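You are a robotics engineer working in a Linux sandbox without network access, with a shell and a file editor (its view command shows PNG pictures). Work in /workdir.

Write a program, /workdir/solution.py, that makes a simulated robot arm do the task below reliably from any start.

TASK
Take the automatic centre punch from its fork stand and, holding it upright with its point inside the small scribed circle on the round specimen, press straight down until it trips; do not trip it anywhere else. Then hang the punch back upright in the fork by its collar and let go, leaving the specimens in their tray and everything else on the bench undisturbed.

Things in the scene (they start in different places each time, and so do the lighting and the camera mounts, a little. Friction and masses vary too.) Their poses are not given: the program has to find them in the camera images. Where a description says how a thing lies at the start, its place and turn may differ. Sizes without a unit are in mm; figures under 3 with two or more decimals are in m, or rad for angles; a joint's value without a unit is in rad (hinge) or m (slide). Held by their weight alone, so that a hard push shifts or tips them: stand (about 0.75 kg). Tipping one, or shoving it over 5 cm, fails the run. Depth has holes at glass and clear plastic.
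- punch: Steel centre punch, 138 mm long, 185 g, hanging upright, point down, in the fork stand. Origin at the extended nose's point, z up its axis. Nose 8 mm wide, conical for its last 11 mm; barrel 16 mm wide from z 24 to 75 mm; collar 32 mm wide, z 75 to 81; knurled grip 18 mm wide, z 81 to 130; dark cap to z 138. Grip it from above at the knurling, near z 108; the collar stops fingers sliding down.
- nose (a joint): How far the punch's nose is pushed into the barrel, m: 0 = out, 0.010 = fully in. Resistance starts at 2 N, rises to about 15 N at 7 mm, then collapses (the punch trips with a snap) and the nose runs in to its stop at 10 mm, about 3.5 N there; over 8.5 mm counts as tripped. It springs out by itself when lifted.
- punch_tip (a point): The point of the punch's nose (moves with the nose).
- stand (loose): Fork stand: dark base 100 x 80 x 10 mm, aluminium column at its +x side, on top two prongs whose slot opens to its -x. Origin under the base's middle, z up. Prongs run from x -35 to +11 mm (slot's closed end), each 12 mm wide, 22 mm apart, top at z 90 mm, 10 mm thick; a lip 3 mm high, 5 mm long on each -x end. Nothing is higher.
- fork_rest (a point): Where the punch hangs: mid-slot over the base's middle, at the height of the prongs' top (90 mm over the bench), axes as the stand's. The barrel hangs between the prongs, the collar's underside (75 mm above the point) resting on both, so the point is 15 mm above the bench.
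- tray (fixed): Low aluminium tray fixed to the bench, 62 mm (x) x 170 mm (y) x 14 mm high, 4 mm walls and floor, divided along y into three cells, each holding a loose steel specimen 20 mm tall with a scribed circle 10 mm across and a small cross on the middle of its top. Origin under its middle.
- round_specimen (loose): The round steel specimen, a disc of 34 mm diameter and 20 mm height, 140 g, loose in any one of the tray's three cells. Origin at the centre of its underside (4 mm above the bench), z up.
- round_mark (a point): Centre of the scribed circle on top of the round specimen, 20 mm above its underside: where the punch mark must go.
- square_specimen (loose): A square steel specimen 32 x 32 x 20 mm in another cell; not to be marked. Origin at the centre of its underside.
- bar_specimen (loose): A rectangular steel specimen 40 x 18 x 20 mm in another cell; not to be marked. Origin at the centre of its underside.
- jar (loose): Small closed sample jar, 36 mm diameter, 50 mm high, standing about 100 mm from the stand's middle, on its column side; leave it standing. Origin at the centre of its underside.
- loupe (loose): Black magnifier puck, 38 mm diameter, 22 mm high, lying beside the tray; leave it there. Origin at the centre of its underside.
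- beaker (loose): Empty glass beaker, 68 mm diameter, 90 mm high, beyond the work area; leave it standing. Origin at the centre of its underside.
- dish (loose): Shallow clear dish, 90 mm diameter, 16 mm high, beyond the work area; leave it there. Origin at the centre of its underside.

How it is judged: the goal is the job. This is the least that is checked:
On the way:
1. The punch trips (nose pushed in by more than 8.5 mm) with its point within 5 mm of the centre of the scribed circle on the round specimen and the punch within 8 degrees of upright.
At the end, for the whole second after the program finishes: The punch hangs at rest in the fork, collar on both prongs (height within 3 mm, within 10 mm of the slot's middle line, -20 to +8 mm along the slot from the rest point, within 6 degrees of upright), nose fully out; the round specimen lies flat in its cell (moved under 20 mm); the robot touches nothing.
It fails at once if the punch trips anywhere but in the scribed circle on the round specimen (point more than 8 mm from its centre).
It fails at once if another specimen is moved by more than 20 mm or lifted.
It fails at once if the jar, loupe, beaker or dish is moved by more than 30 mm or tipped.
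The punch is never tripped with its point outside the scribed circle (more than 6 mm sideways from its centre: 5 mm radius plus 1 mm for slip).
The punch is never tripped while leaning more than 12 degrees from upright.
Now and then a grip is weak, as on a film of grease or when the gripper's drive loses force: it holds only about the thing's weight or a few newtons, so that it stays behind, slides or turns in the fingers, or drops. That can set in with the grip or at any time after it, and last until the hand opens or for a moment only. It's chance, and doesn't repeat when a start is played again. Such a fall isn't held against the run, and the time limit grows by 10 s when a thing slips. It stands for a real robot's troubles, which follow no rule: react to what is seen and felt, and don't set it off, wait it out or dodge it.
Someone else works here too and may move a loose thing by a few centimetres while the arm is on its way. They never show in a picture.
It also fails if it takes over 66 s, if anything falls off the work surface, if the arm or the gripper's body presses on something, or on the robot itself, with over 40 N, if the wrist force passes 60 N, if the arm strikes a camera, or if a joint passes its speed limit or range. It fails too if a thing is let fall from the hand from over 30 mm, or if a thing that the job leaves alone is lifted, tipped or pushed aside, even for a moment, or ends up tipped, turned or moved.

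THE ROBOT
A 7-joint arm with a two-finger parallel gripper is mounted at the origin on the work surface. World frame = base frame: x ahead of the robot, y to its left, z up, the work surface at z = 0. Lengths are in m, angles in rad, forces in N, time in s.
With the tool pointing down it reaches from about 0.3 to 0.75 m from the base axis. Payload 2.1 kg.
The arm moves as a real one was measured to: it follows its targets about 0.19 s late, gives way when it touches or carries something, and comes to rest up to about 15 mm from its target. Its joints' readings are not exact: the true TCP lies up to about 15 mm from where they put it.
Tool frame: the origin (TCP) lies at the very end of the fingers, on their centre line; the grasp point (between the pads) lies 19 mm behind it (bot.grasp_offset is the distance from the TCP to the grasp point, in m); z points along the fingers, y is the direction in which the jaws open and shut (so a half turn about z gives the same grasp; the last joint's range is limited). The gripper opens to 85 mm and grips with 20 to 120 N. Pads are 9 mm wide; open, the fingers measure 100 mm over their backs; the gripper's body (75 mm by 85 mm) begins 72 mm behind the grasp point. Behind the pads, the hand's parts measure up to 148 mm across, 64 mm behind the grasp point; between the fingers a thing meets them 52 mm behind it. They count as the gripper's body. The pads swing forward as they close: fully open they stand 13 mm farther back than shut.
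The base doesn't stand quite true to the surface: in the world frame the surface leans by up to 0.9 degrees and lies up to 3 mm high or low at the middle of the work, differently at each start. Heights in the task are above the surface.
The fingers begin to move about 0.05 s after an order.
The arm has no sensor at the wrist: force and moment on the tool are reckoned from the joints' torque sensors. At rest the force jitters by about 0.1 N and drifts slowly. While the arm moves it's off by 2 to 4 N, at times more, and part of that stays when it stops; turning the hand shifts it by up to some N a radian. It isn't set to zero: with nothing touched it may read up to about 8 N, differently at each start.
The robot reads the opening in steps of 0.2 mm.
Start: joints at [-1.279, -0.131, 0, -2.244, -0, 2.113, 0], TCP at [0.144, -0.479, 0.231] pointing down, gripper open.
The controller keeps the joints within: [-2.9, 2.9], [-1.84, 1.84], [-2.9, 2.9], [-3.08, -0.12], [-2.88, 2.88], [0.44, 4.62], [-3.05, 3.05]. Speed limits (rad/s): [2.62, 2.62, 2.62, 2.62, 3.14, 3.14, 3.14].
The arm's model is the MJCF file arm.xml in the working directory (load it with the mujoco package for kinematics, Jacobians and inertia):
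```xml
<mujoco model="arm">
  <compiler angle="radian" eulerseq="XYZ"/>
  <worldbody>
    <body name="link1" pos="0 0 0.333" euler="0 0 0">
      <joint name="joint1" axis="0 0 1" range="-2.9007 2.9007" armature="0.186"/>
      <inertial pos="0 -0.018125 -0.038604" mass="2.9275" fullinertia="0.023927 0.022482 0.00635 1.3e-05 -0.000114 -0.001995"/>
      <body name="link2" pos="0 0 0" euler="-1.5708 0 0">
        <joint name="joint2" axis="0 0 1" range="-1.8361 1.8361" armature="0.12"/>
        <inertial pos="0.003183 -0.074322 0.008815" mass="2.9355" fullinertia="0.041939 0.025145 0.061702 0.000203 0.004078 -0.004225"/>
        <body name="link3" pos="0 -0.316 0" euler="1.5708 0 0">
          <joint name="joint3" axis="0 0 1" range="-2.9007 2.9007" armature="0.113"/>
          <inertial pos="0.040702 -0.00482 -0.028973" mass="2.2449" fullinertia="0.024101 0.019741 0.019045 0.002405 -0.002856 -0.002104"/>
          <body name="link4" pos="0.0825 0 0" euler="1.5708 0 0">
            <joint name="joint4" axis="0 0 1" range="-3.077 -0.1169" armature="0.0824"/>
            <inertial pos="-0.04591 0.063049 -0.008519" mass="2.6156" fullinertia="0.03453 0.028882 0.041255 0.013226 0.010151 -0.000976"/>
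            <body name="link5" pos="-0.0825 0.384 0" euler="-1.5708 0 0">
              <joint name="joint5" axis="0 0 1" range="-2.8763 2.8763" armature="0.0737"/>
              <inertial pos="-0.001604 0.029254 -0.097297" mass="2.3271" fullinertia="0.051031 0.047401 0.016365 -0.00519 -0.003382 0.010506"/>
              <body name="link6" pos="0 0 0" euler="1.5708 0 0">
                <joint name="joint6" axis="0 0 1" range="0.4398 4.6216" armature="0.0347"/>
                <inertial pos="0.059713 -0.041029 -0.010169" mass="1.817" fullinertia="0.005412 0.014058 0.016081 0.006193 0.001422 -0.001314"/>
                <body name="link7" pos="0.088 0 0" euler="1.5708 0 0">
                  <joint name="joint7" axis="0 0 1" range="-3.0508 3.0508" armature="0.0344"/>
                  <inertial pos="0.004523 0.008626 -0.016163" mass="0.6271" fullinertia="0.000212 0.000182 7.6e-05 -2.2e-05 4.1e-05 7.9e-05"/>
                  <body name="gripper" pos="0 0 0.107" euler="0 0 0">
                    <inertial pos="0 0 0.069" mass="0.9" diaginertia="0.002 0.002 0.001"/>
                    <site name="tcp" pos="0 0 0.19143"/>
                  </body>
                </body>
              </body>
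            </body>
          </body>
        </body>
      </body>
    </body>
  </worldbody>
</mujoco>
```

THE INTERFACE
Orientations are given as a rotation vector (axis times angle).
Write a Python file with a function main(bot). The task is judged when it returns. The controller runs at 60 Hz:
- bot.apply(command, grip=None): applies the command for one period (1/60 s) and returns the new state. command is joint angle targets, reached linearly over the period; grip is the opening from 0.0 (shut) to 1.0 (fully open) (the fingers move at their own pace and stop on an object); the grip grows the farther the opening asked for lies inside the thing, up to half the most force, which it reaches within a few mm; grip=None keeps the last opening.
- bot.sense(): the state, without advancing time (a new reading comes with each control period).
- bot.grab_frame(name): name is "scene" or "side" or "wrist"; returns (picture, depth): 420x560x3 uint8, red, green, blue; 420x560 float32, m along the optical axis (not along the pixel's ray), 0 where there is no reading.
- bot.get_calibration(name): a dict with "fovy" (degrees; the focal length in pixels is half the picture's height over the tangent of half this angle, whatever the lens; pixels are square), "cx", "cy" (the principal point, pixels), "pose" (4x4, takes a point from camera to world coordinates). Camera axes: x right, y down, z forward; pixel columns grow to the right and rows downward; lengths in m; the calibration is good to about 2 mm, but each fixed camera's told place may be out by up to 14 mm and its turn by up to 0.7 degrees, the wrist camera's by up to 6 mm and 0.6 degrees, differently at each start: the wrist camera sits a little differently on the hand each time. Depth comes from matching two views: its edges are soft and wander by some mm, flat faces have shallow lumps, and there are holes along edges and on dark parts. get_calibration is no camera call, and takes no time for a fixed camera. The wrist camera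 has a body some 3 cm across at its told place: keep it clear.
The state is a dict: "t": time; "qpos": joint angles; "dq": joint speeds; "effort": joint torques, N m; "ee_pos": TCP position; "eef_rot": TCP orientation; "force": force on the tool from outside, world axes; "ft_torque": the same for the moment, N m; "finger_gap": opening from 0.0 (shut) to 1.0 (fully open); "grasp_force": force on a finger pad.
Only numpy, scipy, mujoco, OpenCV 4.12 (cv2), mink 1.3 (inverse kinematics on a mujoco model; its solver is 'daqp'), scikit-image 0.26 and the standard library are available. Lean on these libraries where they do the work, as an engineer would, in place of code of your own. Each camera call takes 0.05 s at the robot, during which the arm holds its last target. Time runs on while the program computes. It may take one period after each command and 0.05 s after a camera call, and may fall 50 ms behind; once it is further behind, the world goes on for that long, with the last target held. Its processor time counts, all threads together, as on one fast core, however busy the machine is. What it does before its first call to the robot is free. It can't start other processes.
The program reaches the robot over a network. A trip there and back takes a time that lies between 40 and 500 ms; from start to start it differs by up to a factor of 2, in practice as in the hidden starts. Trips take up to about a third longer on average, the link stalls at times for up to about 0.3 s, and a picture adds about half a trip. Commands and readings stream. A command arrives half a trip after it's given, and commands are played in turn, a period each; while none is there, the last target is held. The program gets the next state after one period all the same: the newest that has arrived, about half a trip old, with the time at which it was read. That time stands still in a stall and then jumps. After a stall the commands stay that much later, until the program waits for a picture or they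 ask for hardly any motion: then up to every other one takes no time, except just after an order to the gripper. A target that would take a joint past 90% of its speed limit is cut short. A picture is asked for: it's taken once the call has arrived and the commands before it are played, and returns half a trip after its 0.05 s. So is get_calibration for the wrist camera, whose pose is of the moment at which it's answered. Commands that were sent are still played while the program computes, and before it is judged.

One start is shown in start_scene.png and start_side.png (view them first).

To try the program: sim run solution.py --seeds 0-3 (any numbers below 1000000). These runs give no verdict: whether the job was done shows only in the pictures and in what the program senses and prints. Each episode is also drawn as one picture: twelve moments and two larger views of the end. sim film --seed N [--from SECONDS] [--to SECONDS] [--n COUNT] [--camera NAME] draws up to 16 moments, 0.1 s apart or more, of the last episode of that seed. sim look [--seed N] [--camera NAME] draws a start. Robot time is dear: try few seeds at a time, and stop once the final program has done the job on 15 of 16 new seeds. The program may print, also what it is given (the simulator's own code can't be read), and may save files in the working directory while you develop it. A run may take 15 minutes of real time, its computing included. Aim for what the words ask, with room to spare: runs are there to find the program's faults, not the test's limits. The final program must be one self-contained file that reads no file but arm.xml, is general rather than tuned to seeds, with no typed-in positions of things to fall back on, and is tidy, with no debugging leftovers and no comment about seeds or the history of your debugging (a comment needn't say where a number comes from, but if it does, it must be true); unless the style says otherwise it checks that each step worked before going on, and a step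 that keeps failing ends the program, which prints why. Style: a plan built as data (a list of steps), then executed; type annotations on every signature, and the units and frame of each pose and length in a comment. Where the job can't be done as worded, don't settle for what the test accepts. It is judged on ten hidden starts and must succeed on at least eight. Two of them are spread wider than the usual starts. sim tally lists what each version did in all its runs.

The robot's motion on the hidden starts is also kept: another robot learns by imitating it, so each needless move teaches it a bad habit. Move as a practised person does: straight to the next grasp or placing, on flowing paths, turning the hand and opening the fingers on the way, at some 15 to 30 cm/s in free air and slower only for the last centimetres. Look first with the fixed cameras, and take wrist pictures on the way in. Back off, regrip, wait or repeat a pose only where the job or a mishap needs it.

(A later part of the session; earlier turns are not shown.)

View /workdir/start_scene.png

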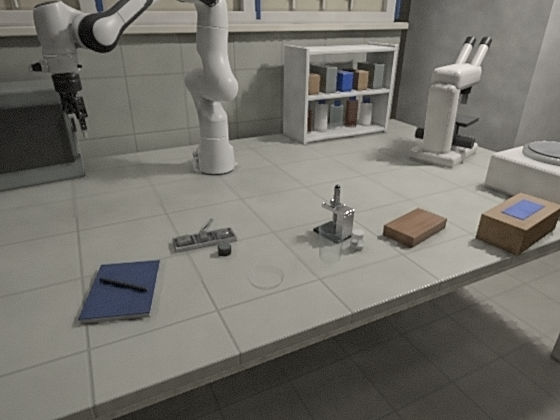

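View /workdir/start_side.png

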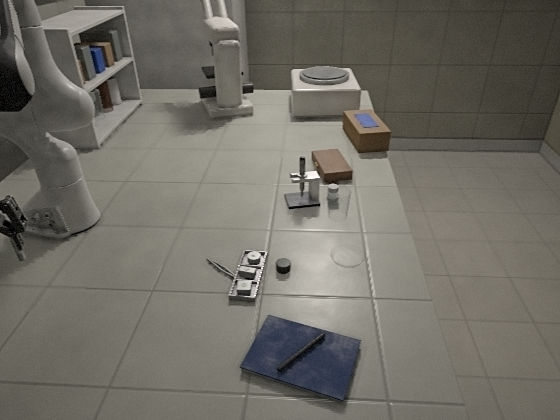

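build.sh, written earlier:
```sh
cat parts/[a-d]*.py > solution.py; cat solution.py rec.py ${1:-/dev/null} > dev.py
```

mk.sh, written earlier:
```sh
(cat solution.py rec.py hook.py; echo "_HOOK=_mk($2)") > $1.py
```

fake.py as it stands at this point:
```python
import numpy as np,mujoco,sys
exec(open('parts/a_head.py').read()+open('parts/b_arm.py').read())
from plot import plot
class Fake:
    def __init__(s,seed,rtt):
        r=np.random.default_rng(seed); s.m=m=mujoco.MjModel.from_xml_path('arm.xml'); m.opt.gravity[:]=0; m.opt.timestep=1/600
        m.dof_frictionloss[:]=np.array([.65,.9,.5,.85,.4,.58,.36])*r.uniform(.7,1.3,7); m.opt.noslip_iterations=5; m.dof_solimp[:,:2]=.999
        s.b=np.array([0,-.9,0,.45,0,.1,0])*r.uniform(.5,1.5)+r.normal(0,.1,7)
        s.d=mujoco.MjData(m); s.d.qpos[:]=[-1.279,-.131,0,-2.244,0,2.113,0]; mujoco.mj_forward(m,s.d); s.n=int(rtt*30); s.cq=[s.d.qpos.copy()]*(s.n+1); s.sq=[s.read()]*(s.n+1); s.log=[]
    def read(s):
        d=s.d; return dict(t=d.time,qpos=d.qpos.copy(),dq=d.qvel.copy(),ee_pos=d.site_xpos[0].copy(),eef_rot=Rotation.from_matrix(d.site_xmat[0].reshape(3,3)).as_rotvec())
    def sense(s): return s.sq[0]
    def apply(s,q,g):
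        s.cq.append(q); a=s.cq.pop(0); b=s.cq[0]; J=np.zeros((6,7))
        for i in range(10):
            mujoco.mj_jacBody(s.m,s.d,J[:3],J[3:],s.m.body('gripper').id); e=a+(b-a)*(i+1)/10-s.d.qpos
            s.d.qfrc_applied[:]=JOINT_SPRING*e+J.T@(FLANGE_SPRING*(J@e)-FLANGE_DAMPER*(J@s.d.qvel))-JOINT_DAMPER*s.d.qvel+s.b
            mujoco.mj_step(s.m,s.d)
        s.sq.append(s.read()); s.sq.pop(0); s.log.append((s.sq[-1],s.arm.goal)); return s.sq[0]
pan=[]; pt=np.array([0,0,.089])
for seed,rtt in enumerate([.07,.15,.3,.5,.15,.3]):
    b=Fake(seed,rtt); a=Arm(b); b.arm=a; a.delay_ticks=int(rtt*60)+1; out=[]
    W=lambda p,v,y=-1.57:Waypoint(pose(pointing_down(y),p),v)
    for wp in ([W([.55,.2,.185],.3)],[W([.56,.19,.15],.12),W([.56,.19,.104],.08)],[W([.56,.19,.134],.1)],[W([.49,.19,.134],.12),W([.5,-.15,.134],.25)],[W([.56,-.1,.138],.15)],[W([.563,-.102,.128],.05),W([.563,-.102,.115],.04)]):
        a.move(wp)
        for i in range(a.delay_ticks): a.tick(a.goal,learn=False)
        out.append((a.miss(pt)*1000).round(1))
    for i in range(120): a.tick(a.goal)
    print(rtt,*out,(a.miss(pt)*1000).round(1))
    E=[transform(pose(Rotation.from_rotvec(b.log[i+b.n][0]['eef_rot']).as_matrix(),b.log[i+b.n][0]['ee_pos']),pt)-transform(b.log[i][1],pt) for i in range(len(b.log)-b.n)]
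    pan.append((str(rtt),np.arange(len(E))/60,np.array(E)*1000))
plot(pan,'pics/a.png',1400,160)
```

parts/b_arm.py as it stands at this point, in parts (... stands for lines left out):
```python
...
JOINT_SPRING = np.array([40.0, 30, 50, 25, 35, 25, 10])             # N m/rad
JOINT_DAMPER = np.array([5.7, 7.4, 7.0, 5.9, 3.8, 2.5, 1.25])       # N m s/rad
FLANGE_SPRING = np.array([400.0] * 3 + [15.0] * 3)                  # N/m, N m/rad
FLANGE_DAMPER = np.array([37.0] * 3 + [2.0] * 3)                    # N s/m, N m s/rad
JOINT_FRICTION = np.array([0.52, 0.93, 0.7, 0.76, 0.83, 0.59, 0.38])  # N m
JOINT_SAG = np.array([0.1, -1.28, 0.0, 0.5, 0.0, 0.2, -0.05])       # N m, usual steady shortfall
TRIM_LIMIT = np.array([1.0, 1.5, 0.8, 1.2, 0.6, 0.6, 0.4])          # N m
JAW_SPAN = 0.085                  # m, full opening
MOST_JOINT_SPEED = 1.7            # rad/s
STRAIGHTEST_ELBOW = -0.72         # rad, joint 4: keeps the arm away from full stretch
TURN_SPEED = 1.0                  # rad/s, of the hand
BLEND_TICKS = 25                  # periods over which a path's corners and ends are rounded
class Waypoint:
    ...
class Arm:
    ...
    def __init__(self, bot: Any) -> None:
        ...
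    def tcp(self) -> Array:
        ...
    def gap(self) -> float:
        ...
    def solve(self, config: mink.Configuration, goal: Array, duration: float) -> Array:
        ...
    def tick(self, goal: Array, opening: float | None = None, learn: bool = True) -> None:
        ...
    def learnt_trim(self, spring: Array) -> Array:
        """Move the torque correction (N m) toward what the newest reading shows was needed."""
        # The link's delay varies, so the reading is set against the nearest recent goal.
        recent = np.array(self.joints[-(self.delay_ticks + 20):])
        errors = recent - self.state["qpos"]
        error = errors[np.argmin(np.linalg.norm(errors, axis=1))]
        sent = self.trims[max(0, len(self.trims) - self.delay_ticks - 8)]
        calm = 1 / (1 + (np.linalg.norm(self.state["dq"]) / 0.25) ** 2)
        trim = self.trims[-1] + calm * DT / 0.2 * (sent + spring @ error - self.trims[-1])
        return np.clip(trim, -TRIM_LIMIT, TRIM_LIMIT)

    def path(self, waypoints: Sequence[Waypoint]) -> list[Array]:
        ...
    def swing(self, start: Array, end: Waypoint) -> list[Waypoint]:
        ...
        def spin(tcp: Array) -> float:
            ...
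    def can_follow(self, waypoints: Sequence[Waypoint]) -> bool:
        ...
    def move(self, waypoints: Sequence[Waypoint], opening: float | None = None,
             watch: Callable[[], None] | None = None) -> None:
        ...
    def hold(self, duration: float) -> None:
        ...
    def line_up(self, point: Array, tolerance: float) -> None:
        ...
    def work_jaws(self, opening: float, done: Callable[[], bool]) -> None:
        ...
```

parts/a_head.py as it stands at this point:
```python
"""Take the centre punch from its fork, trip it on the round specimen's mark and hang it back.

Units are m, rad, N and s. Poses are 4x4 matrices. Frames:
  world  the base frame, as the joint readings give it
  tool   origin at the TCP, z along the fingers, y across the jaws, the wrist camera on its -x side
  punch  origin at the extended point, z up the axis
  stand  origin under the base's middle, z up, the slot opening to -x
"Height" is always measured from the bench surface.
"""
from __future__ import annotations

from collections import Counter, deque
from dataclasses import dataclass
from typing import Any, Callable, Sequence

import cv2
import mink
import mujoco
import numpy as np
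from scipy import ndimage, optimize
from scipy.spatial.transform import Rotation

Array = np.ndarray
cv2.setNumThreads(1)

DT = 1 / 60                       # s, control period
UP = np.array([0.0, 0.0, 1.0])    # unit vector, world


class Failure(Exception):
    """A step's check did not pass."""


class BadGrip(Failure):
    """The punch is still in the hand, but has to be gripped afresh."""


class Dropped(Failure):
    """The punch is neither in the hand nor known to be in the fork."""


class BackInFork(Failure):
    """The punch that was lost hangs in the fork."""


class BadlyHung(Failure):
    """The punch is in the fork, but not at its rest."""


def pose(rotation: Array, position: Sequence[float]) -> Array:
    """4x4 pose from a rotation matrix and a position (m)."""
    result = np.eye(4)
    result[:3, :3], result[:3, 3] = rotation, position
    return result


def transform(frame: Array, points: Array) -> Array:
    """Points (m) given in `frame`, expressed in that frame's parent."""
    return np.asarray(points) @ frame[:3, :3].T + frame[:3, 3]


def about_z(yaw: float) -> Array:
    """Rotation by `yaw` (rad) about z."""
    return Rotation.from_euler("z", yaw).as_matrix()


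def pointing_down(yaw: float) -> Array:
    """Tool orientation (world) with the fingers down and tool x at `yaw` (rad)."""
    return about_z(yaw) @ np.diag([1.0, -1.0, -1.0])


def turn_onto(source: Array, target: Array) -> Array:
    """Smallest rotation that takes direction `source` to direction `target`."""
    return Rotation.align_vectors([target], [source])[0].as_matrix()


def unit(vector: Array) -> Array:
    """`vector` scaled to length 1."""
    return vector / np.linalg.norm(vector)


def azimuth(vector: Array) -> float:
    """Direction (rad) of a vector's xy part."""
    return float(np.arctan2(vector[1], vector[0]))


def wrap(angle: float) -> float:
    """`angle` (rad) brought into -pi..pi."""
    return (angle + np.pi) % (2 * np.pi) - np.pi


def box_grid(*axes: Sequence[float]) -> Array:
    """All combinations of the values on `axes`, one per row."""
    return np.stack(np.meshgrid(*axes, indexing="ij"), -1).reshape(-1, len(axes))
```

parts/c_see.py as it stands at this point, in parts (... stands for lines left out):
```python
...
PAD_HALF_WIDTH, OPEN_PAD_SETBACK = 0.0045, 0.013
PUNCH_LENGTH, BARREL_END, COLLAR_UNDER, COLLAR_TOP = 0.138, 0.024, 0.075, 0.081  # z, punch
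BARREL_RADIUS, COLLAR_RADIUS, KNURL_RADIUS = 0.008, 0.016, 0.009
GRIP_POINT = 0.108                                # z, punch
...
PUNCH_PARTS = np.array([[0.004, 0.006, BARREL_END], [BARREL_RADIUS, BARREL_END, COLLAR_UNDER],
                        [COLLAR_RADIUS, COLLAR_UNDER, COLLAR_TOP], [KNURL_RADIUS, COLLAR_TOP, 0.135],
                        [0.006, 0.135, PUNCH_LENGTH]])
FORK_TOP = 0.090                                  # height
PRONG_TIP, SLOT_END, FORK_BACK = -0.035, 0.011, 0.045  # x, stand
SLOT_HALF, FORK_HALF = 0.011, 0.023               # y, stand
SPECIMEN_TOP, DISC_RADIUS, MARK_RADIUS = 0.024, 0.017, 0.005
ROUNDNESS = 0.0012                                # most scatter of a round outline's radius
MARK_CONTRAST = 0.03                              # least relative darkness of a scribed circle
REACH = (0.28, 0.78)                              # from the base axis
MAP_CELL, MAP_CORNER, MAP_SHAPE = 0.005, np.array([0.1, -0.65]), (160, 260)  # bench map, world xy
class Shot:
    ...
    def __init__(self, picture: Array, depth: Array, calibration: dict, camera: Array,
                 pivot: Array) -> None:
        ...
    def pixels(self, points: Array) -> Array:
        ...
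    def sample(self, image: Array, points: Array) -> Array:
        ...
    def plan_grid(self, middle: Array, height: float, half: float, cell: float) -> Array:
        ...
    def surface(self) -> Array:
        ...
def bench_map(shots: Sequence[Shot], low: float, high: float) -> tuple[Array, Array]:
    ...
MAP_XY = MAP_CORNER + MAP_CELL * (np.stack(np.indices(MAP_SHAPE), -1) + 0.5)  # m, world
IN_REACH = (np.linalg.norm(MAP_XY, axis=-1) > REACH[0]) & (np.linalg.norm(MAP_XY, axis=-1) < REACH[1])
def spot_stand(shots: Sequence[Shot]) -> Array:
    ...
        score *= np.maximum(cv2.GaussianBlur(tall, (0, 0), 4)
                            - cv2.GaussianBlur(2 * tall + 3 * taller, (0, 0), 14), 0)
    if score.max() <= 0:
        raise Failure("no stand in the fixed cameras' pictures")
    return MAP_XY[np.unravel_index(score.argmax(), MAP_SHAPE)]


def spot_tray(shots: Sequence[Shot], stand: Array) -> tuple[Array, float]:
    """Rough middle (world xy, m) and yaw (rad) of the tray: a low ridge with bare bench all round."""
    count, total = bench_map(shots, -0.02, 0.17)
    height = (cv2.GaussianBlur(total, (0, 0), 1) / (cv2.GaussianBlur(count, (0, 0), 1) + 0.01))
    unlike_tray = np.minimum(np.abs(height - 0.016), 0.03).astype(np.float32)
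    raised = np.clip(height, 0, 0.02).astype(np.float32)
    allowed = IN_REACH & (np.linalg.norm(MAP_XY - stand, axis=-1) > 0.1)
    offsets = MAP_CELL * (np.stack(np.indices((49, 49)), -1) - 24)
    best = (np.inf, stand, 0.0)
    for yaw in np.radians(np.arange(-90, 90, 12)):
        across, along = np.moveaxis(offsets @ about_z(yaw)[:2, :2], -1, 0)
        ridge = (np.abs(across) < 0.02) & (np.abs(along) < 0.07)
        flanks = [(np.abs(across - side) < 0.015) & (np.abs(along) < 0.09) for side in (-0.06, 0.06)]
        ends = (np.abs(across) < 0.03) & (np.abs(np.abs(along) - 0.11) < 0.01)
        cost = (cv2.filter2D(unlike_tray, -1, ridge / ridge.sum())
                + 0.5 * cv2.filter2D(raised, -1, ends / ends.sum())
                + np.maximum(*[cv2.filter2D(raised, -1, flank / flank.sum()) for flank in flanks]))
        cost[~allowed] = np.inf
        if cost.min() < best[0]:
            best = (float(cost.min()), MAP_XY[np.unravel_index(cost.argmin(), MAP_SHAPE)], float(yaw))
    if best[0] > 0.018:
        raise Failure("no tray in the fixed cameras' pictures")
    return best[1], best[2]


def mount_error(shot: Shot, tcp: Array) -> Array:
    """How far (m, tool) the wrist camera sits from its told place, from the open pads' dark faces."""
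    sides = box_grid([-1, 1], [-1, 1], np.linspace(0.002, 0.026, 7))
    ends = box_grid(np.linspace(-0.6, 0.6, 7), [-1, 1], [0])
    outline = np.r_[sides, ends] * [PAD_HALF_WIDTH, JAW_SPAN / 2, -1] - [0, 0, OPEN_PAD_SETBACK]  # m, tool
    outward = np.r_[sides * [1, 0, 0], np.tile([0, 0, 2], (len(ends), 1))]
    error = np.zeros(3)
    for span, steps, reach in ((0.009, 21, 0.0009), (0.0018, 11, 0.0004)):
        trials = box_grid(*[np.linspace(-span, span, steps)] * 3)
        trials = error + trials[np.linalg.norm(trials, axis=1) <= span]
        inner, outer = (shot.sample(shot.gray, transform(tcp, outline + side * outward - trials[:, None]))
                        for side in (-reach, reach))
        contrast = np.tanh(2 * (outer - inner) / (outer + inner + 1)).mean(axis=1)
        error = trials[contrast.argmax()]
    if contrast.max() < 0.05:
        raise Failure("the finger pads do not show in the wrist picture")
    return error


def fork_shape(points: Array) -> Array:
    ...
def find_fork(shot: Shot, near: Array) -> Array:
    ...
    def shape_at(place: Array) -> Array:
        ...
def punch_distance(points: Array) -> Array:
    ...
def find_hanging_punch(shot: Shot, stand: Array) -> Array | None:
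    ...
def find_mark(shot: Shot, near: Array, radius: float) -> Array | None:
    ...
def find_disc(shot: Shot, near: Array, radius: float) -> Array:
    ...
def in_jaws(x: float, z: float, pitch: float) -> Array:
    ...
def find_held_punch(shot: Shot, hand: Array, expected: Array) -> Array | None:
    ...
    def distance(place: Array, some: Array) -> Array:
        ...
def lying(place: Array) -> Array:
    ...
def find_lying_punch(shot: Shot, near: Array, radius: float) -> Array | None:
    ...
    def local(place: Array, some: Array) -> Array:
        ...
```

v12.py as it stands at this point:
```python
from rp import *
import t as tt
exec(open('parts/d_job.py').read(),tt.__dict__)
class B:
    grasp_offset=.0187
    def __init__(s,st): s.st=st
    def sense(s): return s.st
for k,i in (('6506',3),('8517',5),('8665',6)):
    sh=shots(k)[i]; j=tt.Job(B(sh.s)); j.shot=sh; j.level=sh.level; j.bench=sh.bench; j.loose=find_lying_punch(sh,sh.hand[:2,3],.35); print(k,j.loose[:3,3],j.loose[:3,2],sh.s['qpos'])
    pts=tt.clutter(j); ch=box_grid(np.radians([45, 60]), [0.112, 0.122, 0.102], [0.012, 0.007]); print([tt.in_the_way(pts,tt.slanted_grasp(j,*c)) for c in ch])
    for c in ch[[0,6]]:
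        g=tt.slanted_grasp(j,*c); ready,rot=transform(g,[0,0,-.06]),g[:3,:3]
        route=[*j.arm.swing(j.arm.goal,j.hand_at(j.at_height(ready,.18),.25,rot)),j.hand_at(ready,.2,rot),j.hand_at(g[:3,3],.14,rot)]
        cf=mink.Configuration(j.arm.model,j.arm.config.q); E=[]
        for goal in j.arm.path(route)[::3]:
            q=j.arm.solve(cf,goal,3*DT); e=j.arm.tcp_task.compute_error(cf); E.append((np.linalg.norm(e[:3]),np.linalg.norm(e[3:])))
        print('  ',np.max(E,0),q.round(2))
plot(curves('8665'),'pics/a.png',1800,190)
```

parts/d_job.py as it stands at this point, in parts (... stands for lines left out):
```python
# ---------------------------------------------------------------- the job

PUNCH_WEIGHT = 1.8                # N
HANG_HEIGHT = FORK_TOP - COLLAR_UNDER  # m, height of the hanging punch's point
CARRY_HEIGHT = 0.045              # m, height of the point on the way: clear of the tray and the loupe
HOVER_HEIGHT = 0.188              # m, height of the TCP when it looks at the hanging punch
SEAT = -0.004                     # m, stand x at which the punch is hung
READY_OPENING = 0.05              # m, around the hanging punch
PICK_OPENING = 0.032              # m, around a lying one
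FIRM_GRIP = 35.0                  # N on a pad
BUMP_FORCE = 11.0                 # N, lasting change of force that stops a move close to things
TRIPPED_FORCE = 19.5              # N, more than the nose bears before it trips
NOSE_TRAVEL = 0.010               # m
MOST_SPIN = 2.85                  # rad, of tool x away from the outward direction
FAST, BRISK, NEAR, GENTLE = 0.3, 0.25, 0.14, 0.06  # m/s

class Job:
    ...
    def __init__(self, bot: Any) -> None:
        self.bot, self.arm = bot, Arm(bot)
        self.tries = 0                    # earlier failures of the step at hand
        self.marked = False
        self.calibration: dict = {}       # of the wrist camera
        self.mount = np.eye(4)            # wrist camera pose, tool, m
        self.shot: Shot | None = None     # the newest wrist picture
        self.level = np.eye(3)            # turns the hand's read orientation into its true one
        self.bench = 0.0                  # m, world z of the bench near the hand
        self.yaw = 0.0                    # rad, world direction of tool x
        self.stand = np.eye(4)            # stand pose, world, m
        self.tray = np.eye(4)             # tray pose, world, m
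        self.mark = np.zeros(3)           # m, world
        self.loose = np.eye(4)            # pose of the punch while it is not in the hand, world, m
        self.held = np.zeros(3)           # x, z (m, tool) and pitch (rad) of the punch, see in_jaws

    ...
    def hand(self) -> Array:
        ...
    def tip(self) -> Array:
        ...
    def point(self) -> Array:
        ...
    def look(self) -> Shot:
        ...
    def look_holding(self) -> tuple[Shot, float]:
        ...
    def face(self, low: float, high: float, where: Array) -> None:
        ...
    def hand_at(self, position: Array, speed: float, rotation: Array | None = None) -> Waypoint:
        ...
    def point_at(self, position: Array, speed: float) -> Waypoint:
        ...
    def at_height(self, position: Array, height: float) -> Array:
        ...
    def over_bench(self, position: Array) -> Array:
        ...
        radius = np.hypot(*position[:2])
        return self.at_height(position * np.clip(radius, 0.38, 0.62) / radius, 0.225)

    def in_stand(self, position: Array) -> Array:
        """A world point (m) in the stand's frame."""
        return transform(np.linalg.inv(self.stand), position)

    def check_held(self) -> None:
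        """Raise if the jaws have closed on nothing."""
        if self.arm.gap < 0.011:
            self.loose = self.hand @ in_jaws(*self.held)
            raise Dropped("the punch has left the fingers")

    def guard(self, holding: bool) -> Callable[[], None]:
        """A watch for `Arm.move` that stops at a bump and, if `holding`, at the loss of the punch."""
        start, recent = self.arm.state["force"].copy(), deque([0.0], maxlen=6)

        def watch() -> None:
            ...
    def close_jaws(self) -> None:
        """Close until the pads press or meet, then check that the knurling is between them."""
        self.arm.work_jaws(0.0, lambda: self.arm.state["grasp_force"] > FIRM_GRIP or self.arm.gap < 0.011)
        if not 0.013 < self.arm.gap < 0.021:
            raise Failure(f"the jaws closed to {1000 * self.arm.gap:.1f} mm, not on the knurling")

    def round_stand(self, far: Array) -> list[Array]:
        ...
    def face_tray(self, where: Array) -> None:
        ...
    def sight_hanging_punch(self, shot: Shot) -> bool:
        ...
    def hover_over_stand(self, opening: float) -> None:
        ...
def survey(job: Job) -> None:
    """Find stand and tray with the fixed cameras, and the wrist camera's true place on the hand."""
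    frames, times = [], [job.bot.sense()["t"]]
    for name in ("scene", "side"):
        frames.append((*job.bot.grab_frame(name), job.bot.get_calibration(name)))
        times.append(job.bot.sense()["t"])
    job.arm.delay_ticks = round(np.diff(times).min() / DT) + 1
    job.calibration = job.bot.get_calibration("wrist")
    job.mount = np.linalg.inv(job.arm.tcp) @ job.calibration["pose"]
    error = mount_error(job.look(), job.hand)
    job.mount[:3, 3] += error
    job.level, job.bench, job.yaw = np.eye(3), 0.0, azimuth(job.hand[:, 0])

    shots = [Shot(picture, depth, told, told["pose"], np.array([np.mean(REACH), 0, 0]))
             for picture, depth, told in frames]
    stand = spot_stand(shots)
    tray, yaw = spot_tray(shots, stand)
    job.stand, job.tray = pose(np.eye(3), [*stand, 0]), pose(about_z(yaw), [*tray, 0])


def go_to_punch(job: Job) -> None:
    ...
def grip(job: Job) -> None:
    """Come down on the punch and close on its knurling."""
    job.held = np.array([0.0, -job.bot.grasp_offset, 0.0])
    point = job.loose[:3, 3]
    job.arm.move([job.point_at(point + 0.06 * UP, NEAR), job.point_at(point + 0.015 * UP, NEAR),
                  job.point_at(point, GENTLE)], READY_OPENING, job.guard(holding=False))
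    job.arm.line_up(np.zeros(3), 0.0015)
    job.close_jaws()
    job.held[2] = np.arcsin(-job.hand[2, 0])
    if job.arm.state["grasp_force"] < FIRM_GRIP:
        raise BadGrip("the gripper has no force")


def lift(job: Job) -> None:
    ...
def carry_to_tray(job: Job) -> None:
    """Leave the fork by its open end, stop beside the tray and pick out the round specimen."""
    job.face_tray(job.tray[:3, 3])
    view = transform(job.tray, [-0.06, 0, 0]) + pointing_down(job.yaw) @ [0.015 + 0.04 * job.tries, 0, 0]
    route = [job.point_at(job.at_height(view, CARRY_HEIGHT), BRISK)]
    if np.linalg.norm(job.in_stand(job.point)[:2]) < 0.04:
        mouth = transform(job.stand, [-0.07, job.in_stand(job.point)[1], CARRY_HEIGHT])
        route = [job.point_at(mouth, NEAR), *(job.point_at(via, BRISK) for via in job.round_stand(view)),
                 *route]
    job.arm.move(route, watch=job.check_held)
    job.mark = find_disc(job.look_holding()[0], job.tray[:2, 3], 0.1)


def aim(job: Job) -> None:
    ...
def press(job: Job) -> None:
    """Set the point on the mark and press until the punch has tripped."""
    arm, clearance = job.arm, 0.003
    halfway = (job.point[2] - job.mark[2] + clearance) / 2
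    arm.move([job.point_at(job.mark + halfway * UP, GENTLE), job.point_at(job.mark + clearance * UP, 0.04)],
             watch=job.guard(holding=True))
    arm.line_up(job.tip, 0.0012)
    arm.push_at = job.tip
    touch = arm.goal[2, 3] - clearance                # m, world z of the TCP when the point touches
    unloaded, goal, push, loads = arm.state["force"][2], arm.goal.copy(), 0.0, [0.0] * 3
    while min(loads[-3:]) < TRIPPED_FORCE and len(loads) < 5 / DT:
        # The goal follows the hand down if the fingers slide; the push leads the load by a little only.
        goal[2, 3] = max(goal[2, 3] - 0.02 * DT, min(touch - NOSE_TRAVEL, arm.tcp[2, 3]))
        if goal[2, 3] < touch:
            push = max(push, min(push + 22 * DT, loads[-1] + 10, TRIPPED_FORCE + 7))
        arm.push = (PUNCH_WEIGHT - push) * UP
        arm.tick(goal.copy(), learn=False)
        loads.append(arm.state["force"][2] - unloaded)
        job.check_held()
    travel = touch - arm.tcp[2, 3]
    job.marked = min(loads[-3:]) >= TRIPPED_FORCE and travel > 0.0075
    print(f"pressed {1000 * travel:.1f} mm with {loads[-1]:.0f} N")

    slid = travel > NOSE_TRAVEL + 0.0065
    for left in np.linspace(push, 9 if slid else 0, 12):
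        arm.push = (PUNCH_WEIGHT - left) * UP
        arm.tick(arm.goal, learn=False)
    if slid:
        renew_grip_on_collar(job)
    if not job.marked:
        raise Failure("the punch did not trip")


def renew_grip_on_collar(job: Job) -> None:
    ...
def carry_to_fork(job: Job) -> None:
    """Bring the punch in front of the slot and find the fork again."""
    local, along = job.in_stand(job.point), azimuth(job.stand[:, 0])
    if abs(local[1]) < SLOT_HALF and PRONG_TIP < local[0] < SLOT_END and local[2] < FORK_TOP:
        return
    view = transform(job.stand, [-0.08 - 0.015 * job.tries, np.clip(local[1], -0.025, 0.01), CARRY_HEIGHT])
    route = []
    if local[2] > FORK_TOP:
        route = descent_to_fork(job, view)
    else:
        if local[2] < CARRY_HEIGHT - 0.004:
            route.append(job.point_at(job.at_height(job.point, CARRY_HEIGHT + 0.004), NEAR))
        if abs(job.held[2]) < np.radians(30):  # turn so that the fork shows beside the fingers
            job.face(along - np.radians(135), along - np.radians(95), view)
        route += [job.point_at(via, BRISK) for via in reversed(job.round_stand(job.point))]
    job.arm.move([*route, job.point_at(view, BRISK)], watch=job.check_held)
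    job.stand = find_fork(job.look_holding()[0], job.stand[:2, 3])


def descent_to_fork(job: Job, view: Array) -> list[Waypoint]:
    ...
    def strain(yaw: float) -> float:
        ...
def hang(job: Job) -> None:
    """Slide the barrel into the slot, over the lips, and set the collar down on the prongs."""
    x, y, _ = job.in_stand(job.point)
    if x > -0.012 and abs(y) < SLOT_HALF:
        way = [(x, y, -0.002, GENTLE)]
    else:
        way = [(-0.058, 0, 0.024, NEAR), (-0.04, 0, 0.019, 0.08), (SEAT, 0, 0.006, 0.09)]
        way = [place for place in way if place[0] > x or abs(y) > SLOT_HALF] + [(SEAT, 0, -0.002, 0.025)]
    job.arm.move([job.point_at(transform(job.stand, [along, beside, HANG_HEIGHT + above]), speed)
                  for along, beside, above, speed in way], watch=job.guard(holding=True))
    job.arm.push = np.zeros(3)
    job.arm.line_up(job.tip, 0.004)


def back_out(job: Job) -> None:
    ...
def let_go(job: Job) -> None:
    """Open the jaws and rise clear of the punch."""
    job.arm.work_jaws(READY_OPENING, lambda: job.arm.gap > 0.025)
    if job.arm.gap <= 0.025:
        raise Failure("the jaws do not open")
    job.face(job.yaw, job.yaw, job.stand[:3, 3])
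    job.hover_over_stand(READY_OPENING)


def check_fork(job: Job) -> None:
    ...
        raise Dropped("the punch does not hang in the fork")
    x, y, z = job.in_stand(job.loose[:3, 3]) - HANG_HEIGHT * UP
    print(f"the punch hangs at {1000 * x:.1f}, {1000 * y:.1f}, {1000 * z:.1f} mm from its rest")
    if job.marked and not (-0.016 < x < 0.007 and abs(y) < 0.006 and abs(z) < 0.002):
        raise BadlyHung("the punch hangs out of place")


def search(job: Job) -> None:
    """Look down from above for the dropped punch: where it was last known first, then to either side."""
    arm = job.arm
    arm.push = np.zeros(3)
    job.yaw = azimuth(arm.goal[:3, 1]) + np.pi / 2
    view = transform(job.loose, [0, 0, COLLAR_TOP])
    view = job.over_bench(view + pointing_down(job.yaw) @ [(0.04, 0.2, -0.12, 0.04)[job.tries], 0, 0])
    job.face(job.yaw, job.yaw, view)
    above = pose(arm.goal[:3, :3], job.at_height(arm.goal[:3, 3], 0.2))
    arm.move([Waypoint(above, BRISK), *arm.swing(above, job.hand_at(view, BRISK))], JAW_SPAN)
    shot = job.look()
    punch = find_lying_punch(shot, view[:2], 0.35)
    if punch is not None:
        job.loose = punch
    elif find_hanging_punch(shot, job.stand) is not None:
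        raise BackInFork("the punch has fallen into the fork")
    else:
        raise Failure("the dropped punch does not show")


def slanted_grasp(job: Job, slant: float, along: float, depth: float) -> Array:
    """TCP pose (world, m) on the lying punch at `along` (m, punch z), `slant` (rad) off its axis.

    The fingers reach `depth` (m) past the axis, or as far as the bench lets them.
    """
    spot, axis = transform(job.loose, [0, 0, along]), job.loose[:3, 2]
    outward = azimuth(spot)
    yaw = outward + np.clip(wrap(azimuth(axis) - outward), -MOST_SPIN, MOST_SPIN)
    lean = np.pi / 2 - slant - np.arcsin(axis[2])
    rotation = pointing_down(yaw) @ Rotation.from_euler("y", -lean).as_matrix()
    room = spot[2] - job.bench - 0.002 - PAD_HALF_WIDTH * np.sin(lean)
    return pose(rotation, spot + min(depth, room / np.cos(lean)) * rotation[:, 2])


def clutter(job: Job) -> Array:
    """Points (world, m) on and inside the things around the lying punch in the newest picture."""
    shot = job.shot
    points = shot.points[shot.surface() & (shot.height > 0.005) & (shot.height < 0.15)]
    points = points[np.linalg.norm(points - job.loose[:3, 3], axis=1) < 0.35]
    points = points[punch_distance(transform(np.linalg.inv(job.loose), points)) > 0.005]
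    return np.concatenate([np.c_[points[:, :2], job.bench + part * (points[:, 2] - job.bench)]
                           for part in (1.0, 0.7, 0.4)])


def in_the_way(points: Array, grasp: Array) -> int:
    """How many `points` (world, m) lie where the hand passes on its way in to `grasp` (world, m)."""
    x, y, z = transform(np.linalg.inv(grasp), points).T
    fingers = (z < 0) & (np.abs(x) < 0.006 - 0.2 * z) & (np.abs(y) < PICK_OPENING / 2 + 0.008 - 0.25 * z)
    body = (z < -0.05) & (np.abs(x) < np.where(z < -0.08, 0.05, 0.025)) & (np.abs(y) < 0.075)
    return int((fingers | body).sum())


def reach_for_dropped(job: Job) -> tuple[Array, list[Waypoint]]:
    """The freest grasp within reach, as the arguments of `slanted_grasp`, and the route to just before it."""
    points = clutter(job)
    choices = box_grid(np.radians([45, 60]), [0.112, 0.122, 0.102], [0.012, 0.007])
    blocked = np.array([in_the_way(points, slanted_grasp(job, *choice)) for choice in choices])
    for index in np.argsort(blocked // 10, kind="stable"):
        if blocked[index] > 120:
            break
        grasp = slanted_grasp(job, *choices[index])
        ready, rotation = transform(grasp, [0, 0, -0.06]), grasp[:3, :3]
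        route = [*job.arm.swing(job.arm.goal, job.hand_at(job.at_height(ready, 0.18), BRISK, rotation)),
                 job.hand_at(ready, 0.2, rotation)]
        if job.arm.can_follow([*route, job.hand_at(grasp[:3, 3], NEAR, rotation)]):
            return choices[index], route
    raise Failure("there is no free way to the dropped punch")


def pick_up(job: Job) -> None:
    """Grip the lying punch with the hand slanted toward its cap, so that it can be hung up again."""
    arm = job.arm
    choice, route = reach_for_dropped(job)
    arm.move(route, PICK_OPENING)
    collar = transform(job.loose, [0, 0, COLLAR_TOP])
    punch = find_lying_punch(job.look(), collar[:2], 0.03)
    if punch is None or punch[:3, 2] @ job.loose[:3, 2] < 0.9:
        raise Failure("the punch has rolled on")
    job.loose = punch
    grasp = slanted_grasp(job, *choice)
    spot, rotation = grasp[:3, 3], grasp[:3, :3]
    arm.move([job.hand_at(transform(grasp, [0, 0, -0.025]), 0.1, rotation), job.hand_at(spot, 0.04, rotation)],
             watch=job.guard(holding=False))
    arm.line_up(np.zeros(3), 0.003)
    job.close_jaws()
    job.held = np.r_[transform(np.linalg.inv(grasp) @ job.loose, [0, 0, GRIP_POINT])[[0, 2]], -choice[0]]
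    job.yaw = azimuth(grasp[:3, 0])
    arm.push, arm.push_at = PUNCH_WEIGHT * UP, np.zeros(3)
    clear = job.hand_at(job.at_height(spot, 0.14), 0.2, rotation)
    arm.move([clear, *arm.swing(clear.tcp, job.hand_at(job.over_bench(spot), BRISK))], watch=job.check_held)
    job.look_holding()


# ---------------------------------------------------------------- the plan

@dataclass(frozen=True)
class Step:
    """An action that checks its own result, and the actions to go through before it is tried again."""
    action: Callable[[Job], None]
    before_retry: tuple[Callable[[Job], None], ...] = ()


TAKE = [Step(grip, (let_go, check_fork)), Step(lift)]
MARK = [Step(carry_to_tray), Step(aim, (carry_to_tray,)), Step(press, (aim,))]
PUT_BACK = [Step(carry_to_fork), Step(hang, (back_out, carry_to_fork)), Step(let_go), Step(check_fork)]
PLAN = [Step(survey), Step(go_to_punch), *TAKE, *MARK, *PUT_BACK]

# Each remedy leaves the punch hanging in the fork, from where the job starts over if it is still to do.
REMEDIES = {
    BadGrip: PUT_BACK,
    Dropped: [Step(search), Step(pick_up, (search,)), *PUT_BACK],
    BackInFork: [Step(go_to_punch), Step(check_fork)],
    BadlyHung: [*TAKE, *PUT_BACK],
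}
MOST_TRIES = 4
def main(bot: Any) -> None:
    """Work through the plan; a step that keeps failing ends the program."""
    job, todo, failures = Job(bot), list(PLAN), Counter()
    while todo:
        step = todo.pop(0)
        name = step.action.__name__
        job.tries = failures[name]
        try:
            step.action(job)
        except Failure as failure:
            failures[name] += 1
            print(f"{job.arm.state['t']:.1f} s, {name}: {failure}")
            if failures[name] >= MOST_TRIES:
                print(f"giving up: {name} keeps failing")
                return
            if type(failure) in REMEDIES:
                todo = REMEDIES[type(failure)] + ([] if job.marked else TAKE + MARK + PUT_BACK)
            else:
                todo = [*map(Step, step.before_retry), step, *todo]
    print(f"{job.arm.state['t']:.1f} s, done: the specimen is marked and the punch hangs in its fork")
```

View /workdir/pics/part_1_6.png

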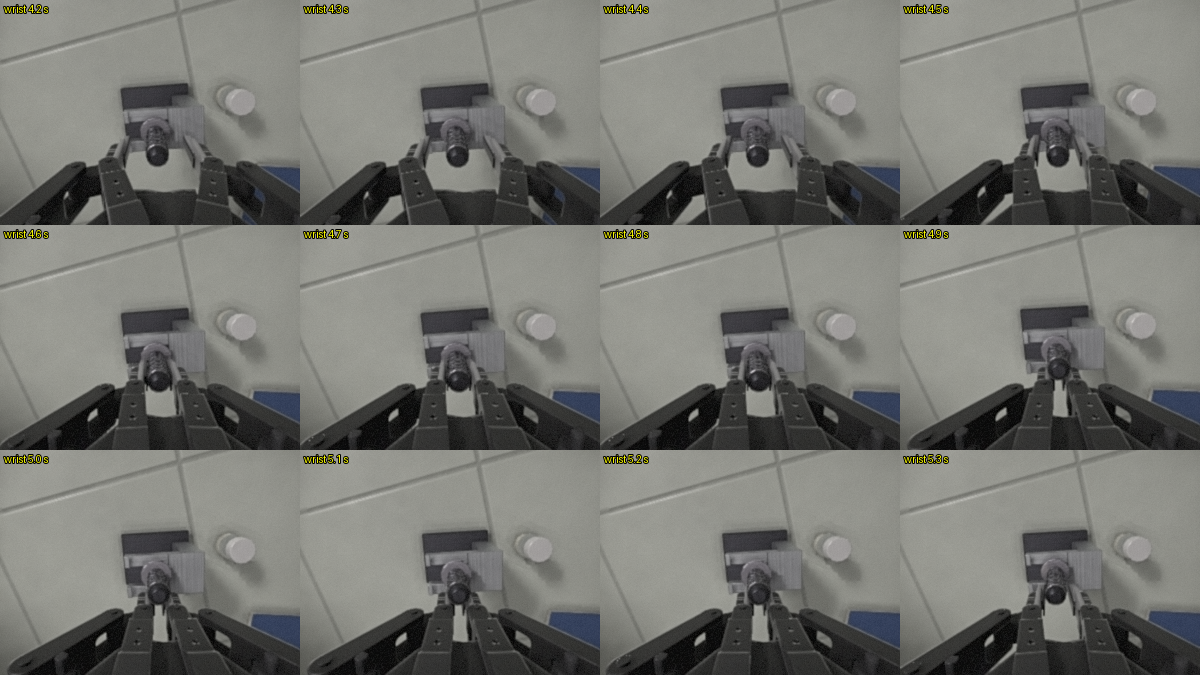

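```bash
cd /workdir; python - <<'E'
def sub(s,a,b):
    assert a in s,a
    return s.replace(a,b)
s=open('parts/b_arm.py').read()
s=sub(s,"self.delay_ticks + 20","self.delay_ticks + 30")
open('parts/b_arm.py','w').write(s)
s=open('parts/a_head.py').read()
s=sub(s,'"""The punch that was lost hangs in the fork."""','"""The punch has left the fingers, but hangs in the fork."""')
open('parts/a_head.py','w').write(s)

s=open('parts/c_see.py').read()
s=sub(s,'''def spot_tray(shots: Sequence[Shot], stand: Array) -> tuple[Array, float]:''','''def relief(shots: Sequence[Shot]) -> Array:
    """Smoothed height (m) per map cell; 0 where nothing was seen."""
    count, total = bench_map(shots, -0.02, 0.17)
    return cv2.GaussianBlur(total, (0, 0), 1) / (cv2.GaussianBlur(count, (0, 0), 1) + 0.01)


def spot_tray(height: Array, stand: Array) -> tuple[Array, float]:''')
s=sub(s,'''    count, total = bench_map(shots, -0.02, 0.17)
    height = (cv2.GaussianBlur(total, (0, 0), 1) / (cv2.GaussianBlur(count, (0, 0), 1) + 0.01))
''','')
s=sub(s,'''def mount_error(''','''def free_patch(height: Array, near: Array) -> Array:
    """Middle (world xy, m) of a bare patch of the `relief` in easy reach, close to `near` (world xy, m)."""
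    clearance = MAP_CELL * ndimage.distance_transform_edt(cv2.GaussianBlur(height, (0, 0), 1.5) < 0.007)
    score = np.minimum(clearance, 0.13) - 0.1 * np.linalg.norm(MAP_XY - near, axis=-1)
    score[(np.abs(np.linalg.norm(MAP_XY, axis=-1) - 0.45) > 0.07) | (MAP_XY[..., 0] < 0.28)] = -np.inf
    return MAP_XY[np.unravel_index(score.argmax(), MAP_SHAPE)]


def mount_error(''')
open('parts/c_see.py','w').write(s)

s=open('parts/d_job.py').read()
s=sub(s,"    tray, yaw = spot_tray(shots, stand)\n","    job.relief = relief(shots)\n    tray, yaw = spot_tray(job.relief, stand)\n")
s=sub(s,"        self.stand = np.eye(4)  ","        self.relief = np.zeros(MAP_SHAPE)  # m, heights on the bench at the start\n        self.stand = np.eye(4)  ")
s=sub(s,"# earlier failures of the step at hand","# failures in a row of the step at hand")
s=sub(s,'''    def check_held(self) -> None:
        """Raise if the jaws have closed on nothing."""
        if self.arm.gap < 0.011:
            self.loose = self.hand @ in_jaws(*self.held)
            raise Dropped("the punch has left the fingers")
''','''    def in_slot(self) -> bool:
        """Whether the held punch's barrel is between the prongs."""
        x, y, z = self.in_stand(self.point)
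        return PRONG_TIP < x < SLOT_END and abs(y) < SLOT_HALF and z < FORK_TOP - BARREL_END

    def check_held(self) -> None:
        """Raise if the jaws have closed past the knurling."""
        if self.arm.gap < EMPTY_GAP:
            self.loose = self.hand @ in_jaws(*self.held)
            raise (BackInFork if self.in_slot() else Dropped)("the punch has left the fingers")
''')
s=sub(s,"self.arm.gap < 0.011)\n        if not 0.013 < self.arm.gap < 0.021:","self.arm.gap < EMPTY_GAP)\n        if not EMPTY_GAP < self.arm.gap < 2 * KNURL_RADIUS + 0.003:")
s=sub(s,"FIRM_GRIP = 35.0 ","EMPTY_GAP = 0.012                 # m, below which the jaws do not hold the knurling\nFIRM_GRIP = 35.0 ")
s=sub(s,'''    if abs(local[1]) < SLOT_HALF and PRONG_TIP < local[0] < SLOT_END and local[2] < FORK_TOP:
        return''','''    if job.in_slot():
        return''')
s=sub(s,"    if np.linalg.norm(job.in_stand(job.point)[:2]) < 0.04:","    if job.in_slot():")
s=sub(s,'''    job.held = np.array([0.0, -job.bot.grasp_offset, 0.0])
    point = job.loose[:3, 3]
''','''    job.held = np.array([0.0, -job.bot.grasp_offset, 0.0])
    point = job.loose[:3, 3] - HOVER_BIAS * job.hand[:3, 0]
''')
s=sub(s,"SEAT = -0.004 ","HOVER_BIAS = 0.001                # m, tool x: how much too far off the punch looks from there\nSEAT = -0.004 ")
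s=sub(s,'''    job.arm.work_jaws(READY_OPENING, lambda: job.arm.gap > 0.025)
''','''    job.arm.push = np.zeros(3)
    job.arm.work_jaws(READY_OPENING, lambda: job.arm.gap > 0.025)
''')
s=sub(s,'''    job.face(job.yaw, job.yaw, job.stand[:3, 3])
''','''    if not job.marked:
        job.face_tray(job.stand[:3, 3])
''')
a=s.index("def search"); b=s.index("def clutter")
s=s[:a]+'''def search(job: Job) -> None:
    """Look down from above for the dropped punch: where it was last known first, then to either side."""
    arm = job.arm
    arm.push = np.zeros(3)
    job.yaw = azimuth(arm.goal[:3, 1]) + np.pi / 2
    view = transform(job.loose, [0, 0, COLLAR_TOP])
    view = job.over_bench(view + pointing_down(job.yaw) @ [(0.04, -0.12, 0.2, 0.04)[job.tries], 0, 0])
    above = pose(arm.goal[:3, :3], arm.goal[:3, 3] + max(job.bench + 0.2 - arm.goal[2, 3], 0) * UP)
    arm.move([Waypoint(above, BRISK), *arm.swing(above, job.hand_at(view, BRISK))], PICK_OPENING)
    for _ in range(10):
        punch, before = find_lying_punch(job.look(), view[:2], 0.35), job.loose
        if punch is None and find_hanging_punch(job.shot, job.stand) is not None:
            raise BackInFork("the punch has fallen into the fork")
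        if punch is None:
            raise Failure("the dropped punch does not show")
        job.loose = punch
        if np.abs(punch - before)[:2] @ [0, 0, 0.1, 1] @ [1, 1] < 0.005:
            return
    raise Failure("the dropped punch keeps rolling")


def lying_grasp(job: Job, slant: float, along: float, depth: float) -> Array:
    """TCP pose (world, m) on the lying punch at `along` (m, punch z), `slant` (rad) off its axis.

    The fingers reach `depth` (m) past the axis, or as far as the bench lets them. A slanted hand
    leans toward the cap; one square to the axis takes the nearer of the two turns that fit.
    """
    spot, axis = transform(job.loose, [0, 0, along]), job.loose[:3, 2]
    outward = azimuth(spot)
    spin, lean = wrap(azimuth(axis) - outward), np.pi / 2 - slant - np.arcsin(axis[2])
    if slant == np.pi / 2 and abs(spin) > np.pi / 2:
        spin, lean = wrap(spin + np.pi), -lean
    rotation = (pointing_down(outward + np.clip(spin, -MOST_SPIN, MOST_SPIN))
                @ Rotation.from_euler("y", -lean).as_matrix())
    room = spot[2] - job.bench - 0.002 - PAD_HALF_WIDTH * abs(np.sin(lean))
    return pose(rotation, spot + min(depth, room / np.cos(lean)) * rotation[:, 2])


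'''+s[b:]
s=sub(s,"np.abs(punch - before)[:2] @ [0, 0, 0.1, 1] @ [1, 1] < 0.005","np.linalg.norm(transform(punch - before, [[0, 0, 0], [0, 0, PUNCH_LENGTH]]), axis=1).max() < 0.005")
a=s.index("def reach_for_dropped"); b=s.index("# ---------------------------------------------------------------- the plan")
s=s[:a]+'''def reach_for_dropped(job: Job, choices: Array) -> tuple[Array, list[Waypoint]]:
    """The freest of `choices` (rows of `lying_grasp` arguments) in reach, and the route to just before it."""
    points = clutter(job)
    blocked = np.array([in_the_way(points, lying_grasp(job, *choice)) for choice in choices])
    for index in np.argsort(blocked // 10, kind="stable"):
        if blocked[index] > 80:
            break
        grasp = lying_grasp(job, *choices[index])
        ready, rotation = transform(grasp, [0, 0, -0.06]), grasp[:3, :3]
        route = [*job.arm.swing(job.arm.goal, job.hand_at(job.at_height(ready, 0.18), BRISK, rotation)),
                 job.hand_at(ready, 0.2, rotation)]
        if job.arm.can_follow([*route, job.hand_at(grasp[:3, 3], NEAR, rotation)]):
            return choices[index], route
    raise Failure("there is no free way to the dropped punch")


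def grip_dropped(job: Job, choices: Array) -> Array:
    """Close on the lying punch with one of `choices` (see above); gives the TCP pose (world, m)."""
    arm = job.arm
    choice, route = reach_for_dropped(job, choices)
    arm.move(route, PICK_OPENING)
    punch = find_lying_punch(job.look(), transform(job.loose, [0, 0, COLLAR_TOP])[:2], 0.03)
    if punch is None or punch[:3, 2] @ job.loose[:3, 2] < 0.97:
        raise Dropped("the punch has rolled on")
    job.loose = punch
    grasp = lying_grasp(job, *choice)
    rotation = grasp[:3, :3]
    if rotation[:, 0] @ job.hand[:3, 0] < 0:
        rotation = rotation @ about_z(np.pi)
    try:
        arm.move([job.hand_at(transform(grasp, [0, 0, -0.025]), 0.1, rotation),
                  job.hand_at(grasp[:3, 3], 0.04, rotation)], watch=job.guard(holding=False))
        arm.line_up(np.zeros(3), 0.003)
        job.close_jaws()
    except Failure as failure:
        raise Dropped(str(failure)) from failure
    grasp = pose(rotation, grasp[:3, 3])
    in_hand = np.linalg.inv(grasp) @ job.loose
    x, _, z = transform(in_hand, [0, 0, GRIP_POINT])
    job.held = np.array([x, z, np.arctan2(-in_hand[0, 2], -in_hand[2, 2])])
    job.yaw = azimuth(rotation[:, 0])
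    arm.push, arm.push_at = PUNCH_WEIGHT * UP, np.zeros(3)
    return grasp


def pick_up(job: Job) -> None:
    """Take the lying punch with the hand slanted toward its cap, so that it can be hung up again."""
    grasp = grip_dropped(job, box_grid(np.radians([45, 55]), [0.112, 0.122, 0.102], [0.012, 0.007]))
    clear = job.hand_at(job.at_height(grasp[:3, 3], 0.14), 0.2, grasp[:3, :3])
    job.arm.move([clear, *job.arm.swing(clear.tcp, job.hand_at(job.over_bench(grasp[:3, 3]), BRISK))],
                 watch=job.check_held)
    job.look_holding()


def shift_dropped(job: Job) -> None:
    """Lay the punch on bare bench with its cap to the side, where the slanted hand can get at it."""
    grasp = grip_dropped(job, box_grid([np.pi / 2], [0.092, 0.104, 0.064, 0.116], [0.012, 0.007]))
    patch = free_patch(job.relief, grasp[:2, 3])
    side = np.copysign(1, wrap(azimuth(job.loose[:, 2]) - azimuth(grasp[:3, 3])))
    laid = lying(np.r_[job.at_height(patch, COLLAR_RADIUS), azimuth(patch) + side * np.radians(80), 0])
    pitch = Rotation.from_euler("y", -job.held[2]).as_matrix()
    rotation = pointing_down(azimuth(laid[:, 2]) + (np.pi if job.held[2] > 0 else 0))
    rotation = rotation @ Rotation.from_euler("y", np.copysign(np.pi / 2, job.held[2])).as_matrix() @ pitch
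    spot = laid[:3, 3] - rotation @ job.tip
    clear = job.hand_at(job.at_height(grasp[:3, 3], 0.14), 0.2, grasp[:3, :3])
    job.arm.move([clear, *job.arm.swing(clear.tcp, job.hand_at(job.at_height(spot, 0.14), BRISK, rotation)),
                  job.hand_at(spot + 0.03 * UP, 0.2, rotation), job.hand_at(spot - 0.002 * UP, 0.04, rotation)],
                 watch=job.check_held)
    job.arm.push, job.loose = np.zeros(3), laid
    job.arm.work_jaws(PICK_OPENING, lambda: job.arm.gap > 0.025)


'''+s[b:]
s=sub(s,"Step(pick_up, (search,))","Step(pick_up, (shift_dropped, search))")
s=sub(s,"BackInFork: [Step(go_to_punch), Step(check_fork)]","BackInFork: [Step(let_go), Step(check_fork)]")
s=sub(s,'''    job, todo, failures = Job(bot), list(PLAN), Counter()
''','''    job, todo, failures, in_a_row = Job(bot), list(PLAN), Counter(), Counter()
''')
s=sub(s,'''        job.tries = failures[name]
        try:
            step.action(job)
        except Failure as failure:
            failures[name] += 1
''','''        job.tries = in_a_row[name]
        try:
            step.action(job)
            in_a_row[name] = 0
        except Failure as failure:
            failures[name] += 1
            in_a_row[name] += 1
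''')
open('parts/d_job.py','w').write(s)
E
sh build.sh; sh mk.sh d1 "'carry_to_tray',70,.021,14";  sh mk.sh d3 "'carry_to_fork',55,.021,14"
sim run d1.py --seeds 6,7; sim run d3.py --seeds 9
```

```text
seed 6: ran (39.3 s, 0.98 s of it while the program computed)
  peaks (forces smoothed over 0.04 s; joint_speed as a share of its limit): {'wrist_N': 26.84, 'joint_speed': 0.55}
  printed:
    INJECT 6.6083
    7.2 s, carry_to_tray: the punch has left the fingers
    the punch hangs at -3.8, 1.8, 0.0 mm from its rest
    pressed 12.2 mm with 23 N
    the punch hangs at -2.1, 2.2, -0.1 mm from its rest
    37.8 s, done: the specimen is marked and the punch hangs in its fork
    data/r_1799215021_8665.pkl t=37.8
seed 7: ran (36.03 s, 1.02 s of it while the program computed)
  peaks (forces smoothed over 0.04 s; joint_speed as a share of its limit): {'wrist_N': 25.16, 'joint_speed': 0.55}
  printed:
    INJECT 7.6583
    8.3 s, carry_to_tray: the punch has left the fingers
    the punch hangs at -6.6, 1.5, 0.1 mm from its rest
    pressed 17.7 mm with 24 N
    the fingers slid while pressing; gripping afresh
    the punch hangs at -2.3, -0.8, -0.0 mm from its rest
    34.5 s, done: the specimen is marked and the punch hangs in its fork
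    data/r_1799215020_6506.pkl t=34.5
seed 6 drawn, picture: /workdir/pics/film_25_6.png
seed 7 drawn, picture: /workdir/pics/film_25_7.png
2 run
seed 9: ran (33.57 s, 1.0 s of it while the program computed)
  peaks (forces smoothed over 0.04 s; joint_speed as a share of its limit): {'wrist_N': 25.52, 'joint_speed': 0.74}
  printed:
    pressed 12.0 mm with 24 N
    INJECT 12.4333
    13.2 s, carry_to_fork: the punch has left the fingers
    27.5 s, carry_to_fork: what shows at the fork's height does not have its shape
    the punch hangs at -9.6, -1.8, 0.4 mm from its rest
    32.1 s, done: the specimen is marked and the punch hangs in its fork
    data/r_1799215057_8517.pkl t=32.1
seed 9 drawn, picture: /workdir/pics/film_26_9.png
1 run
```

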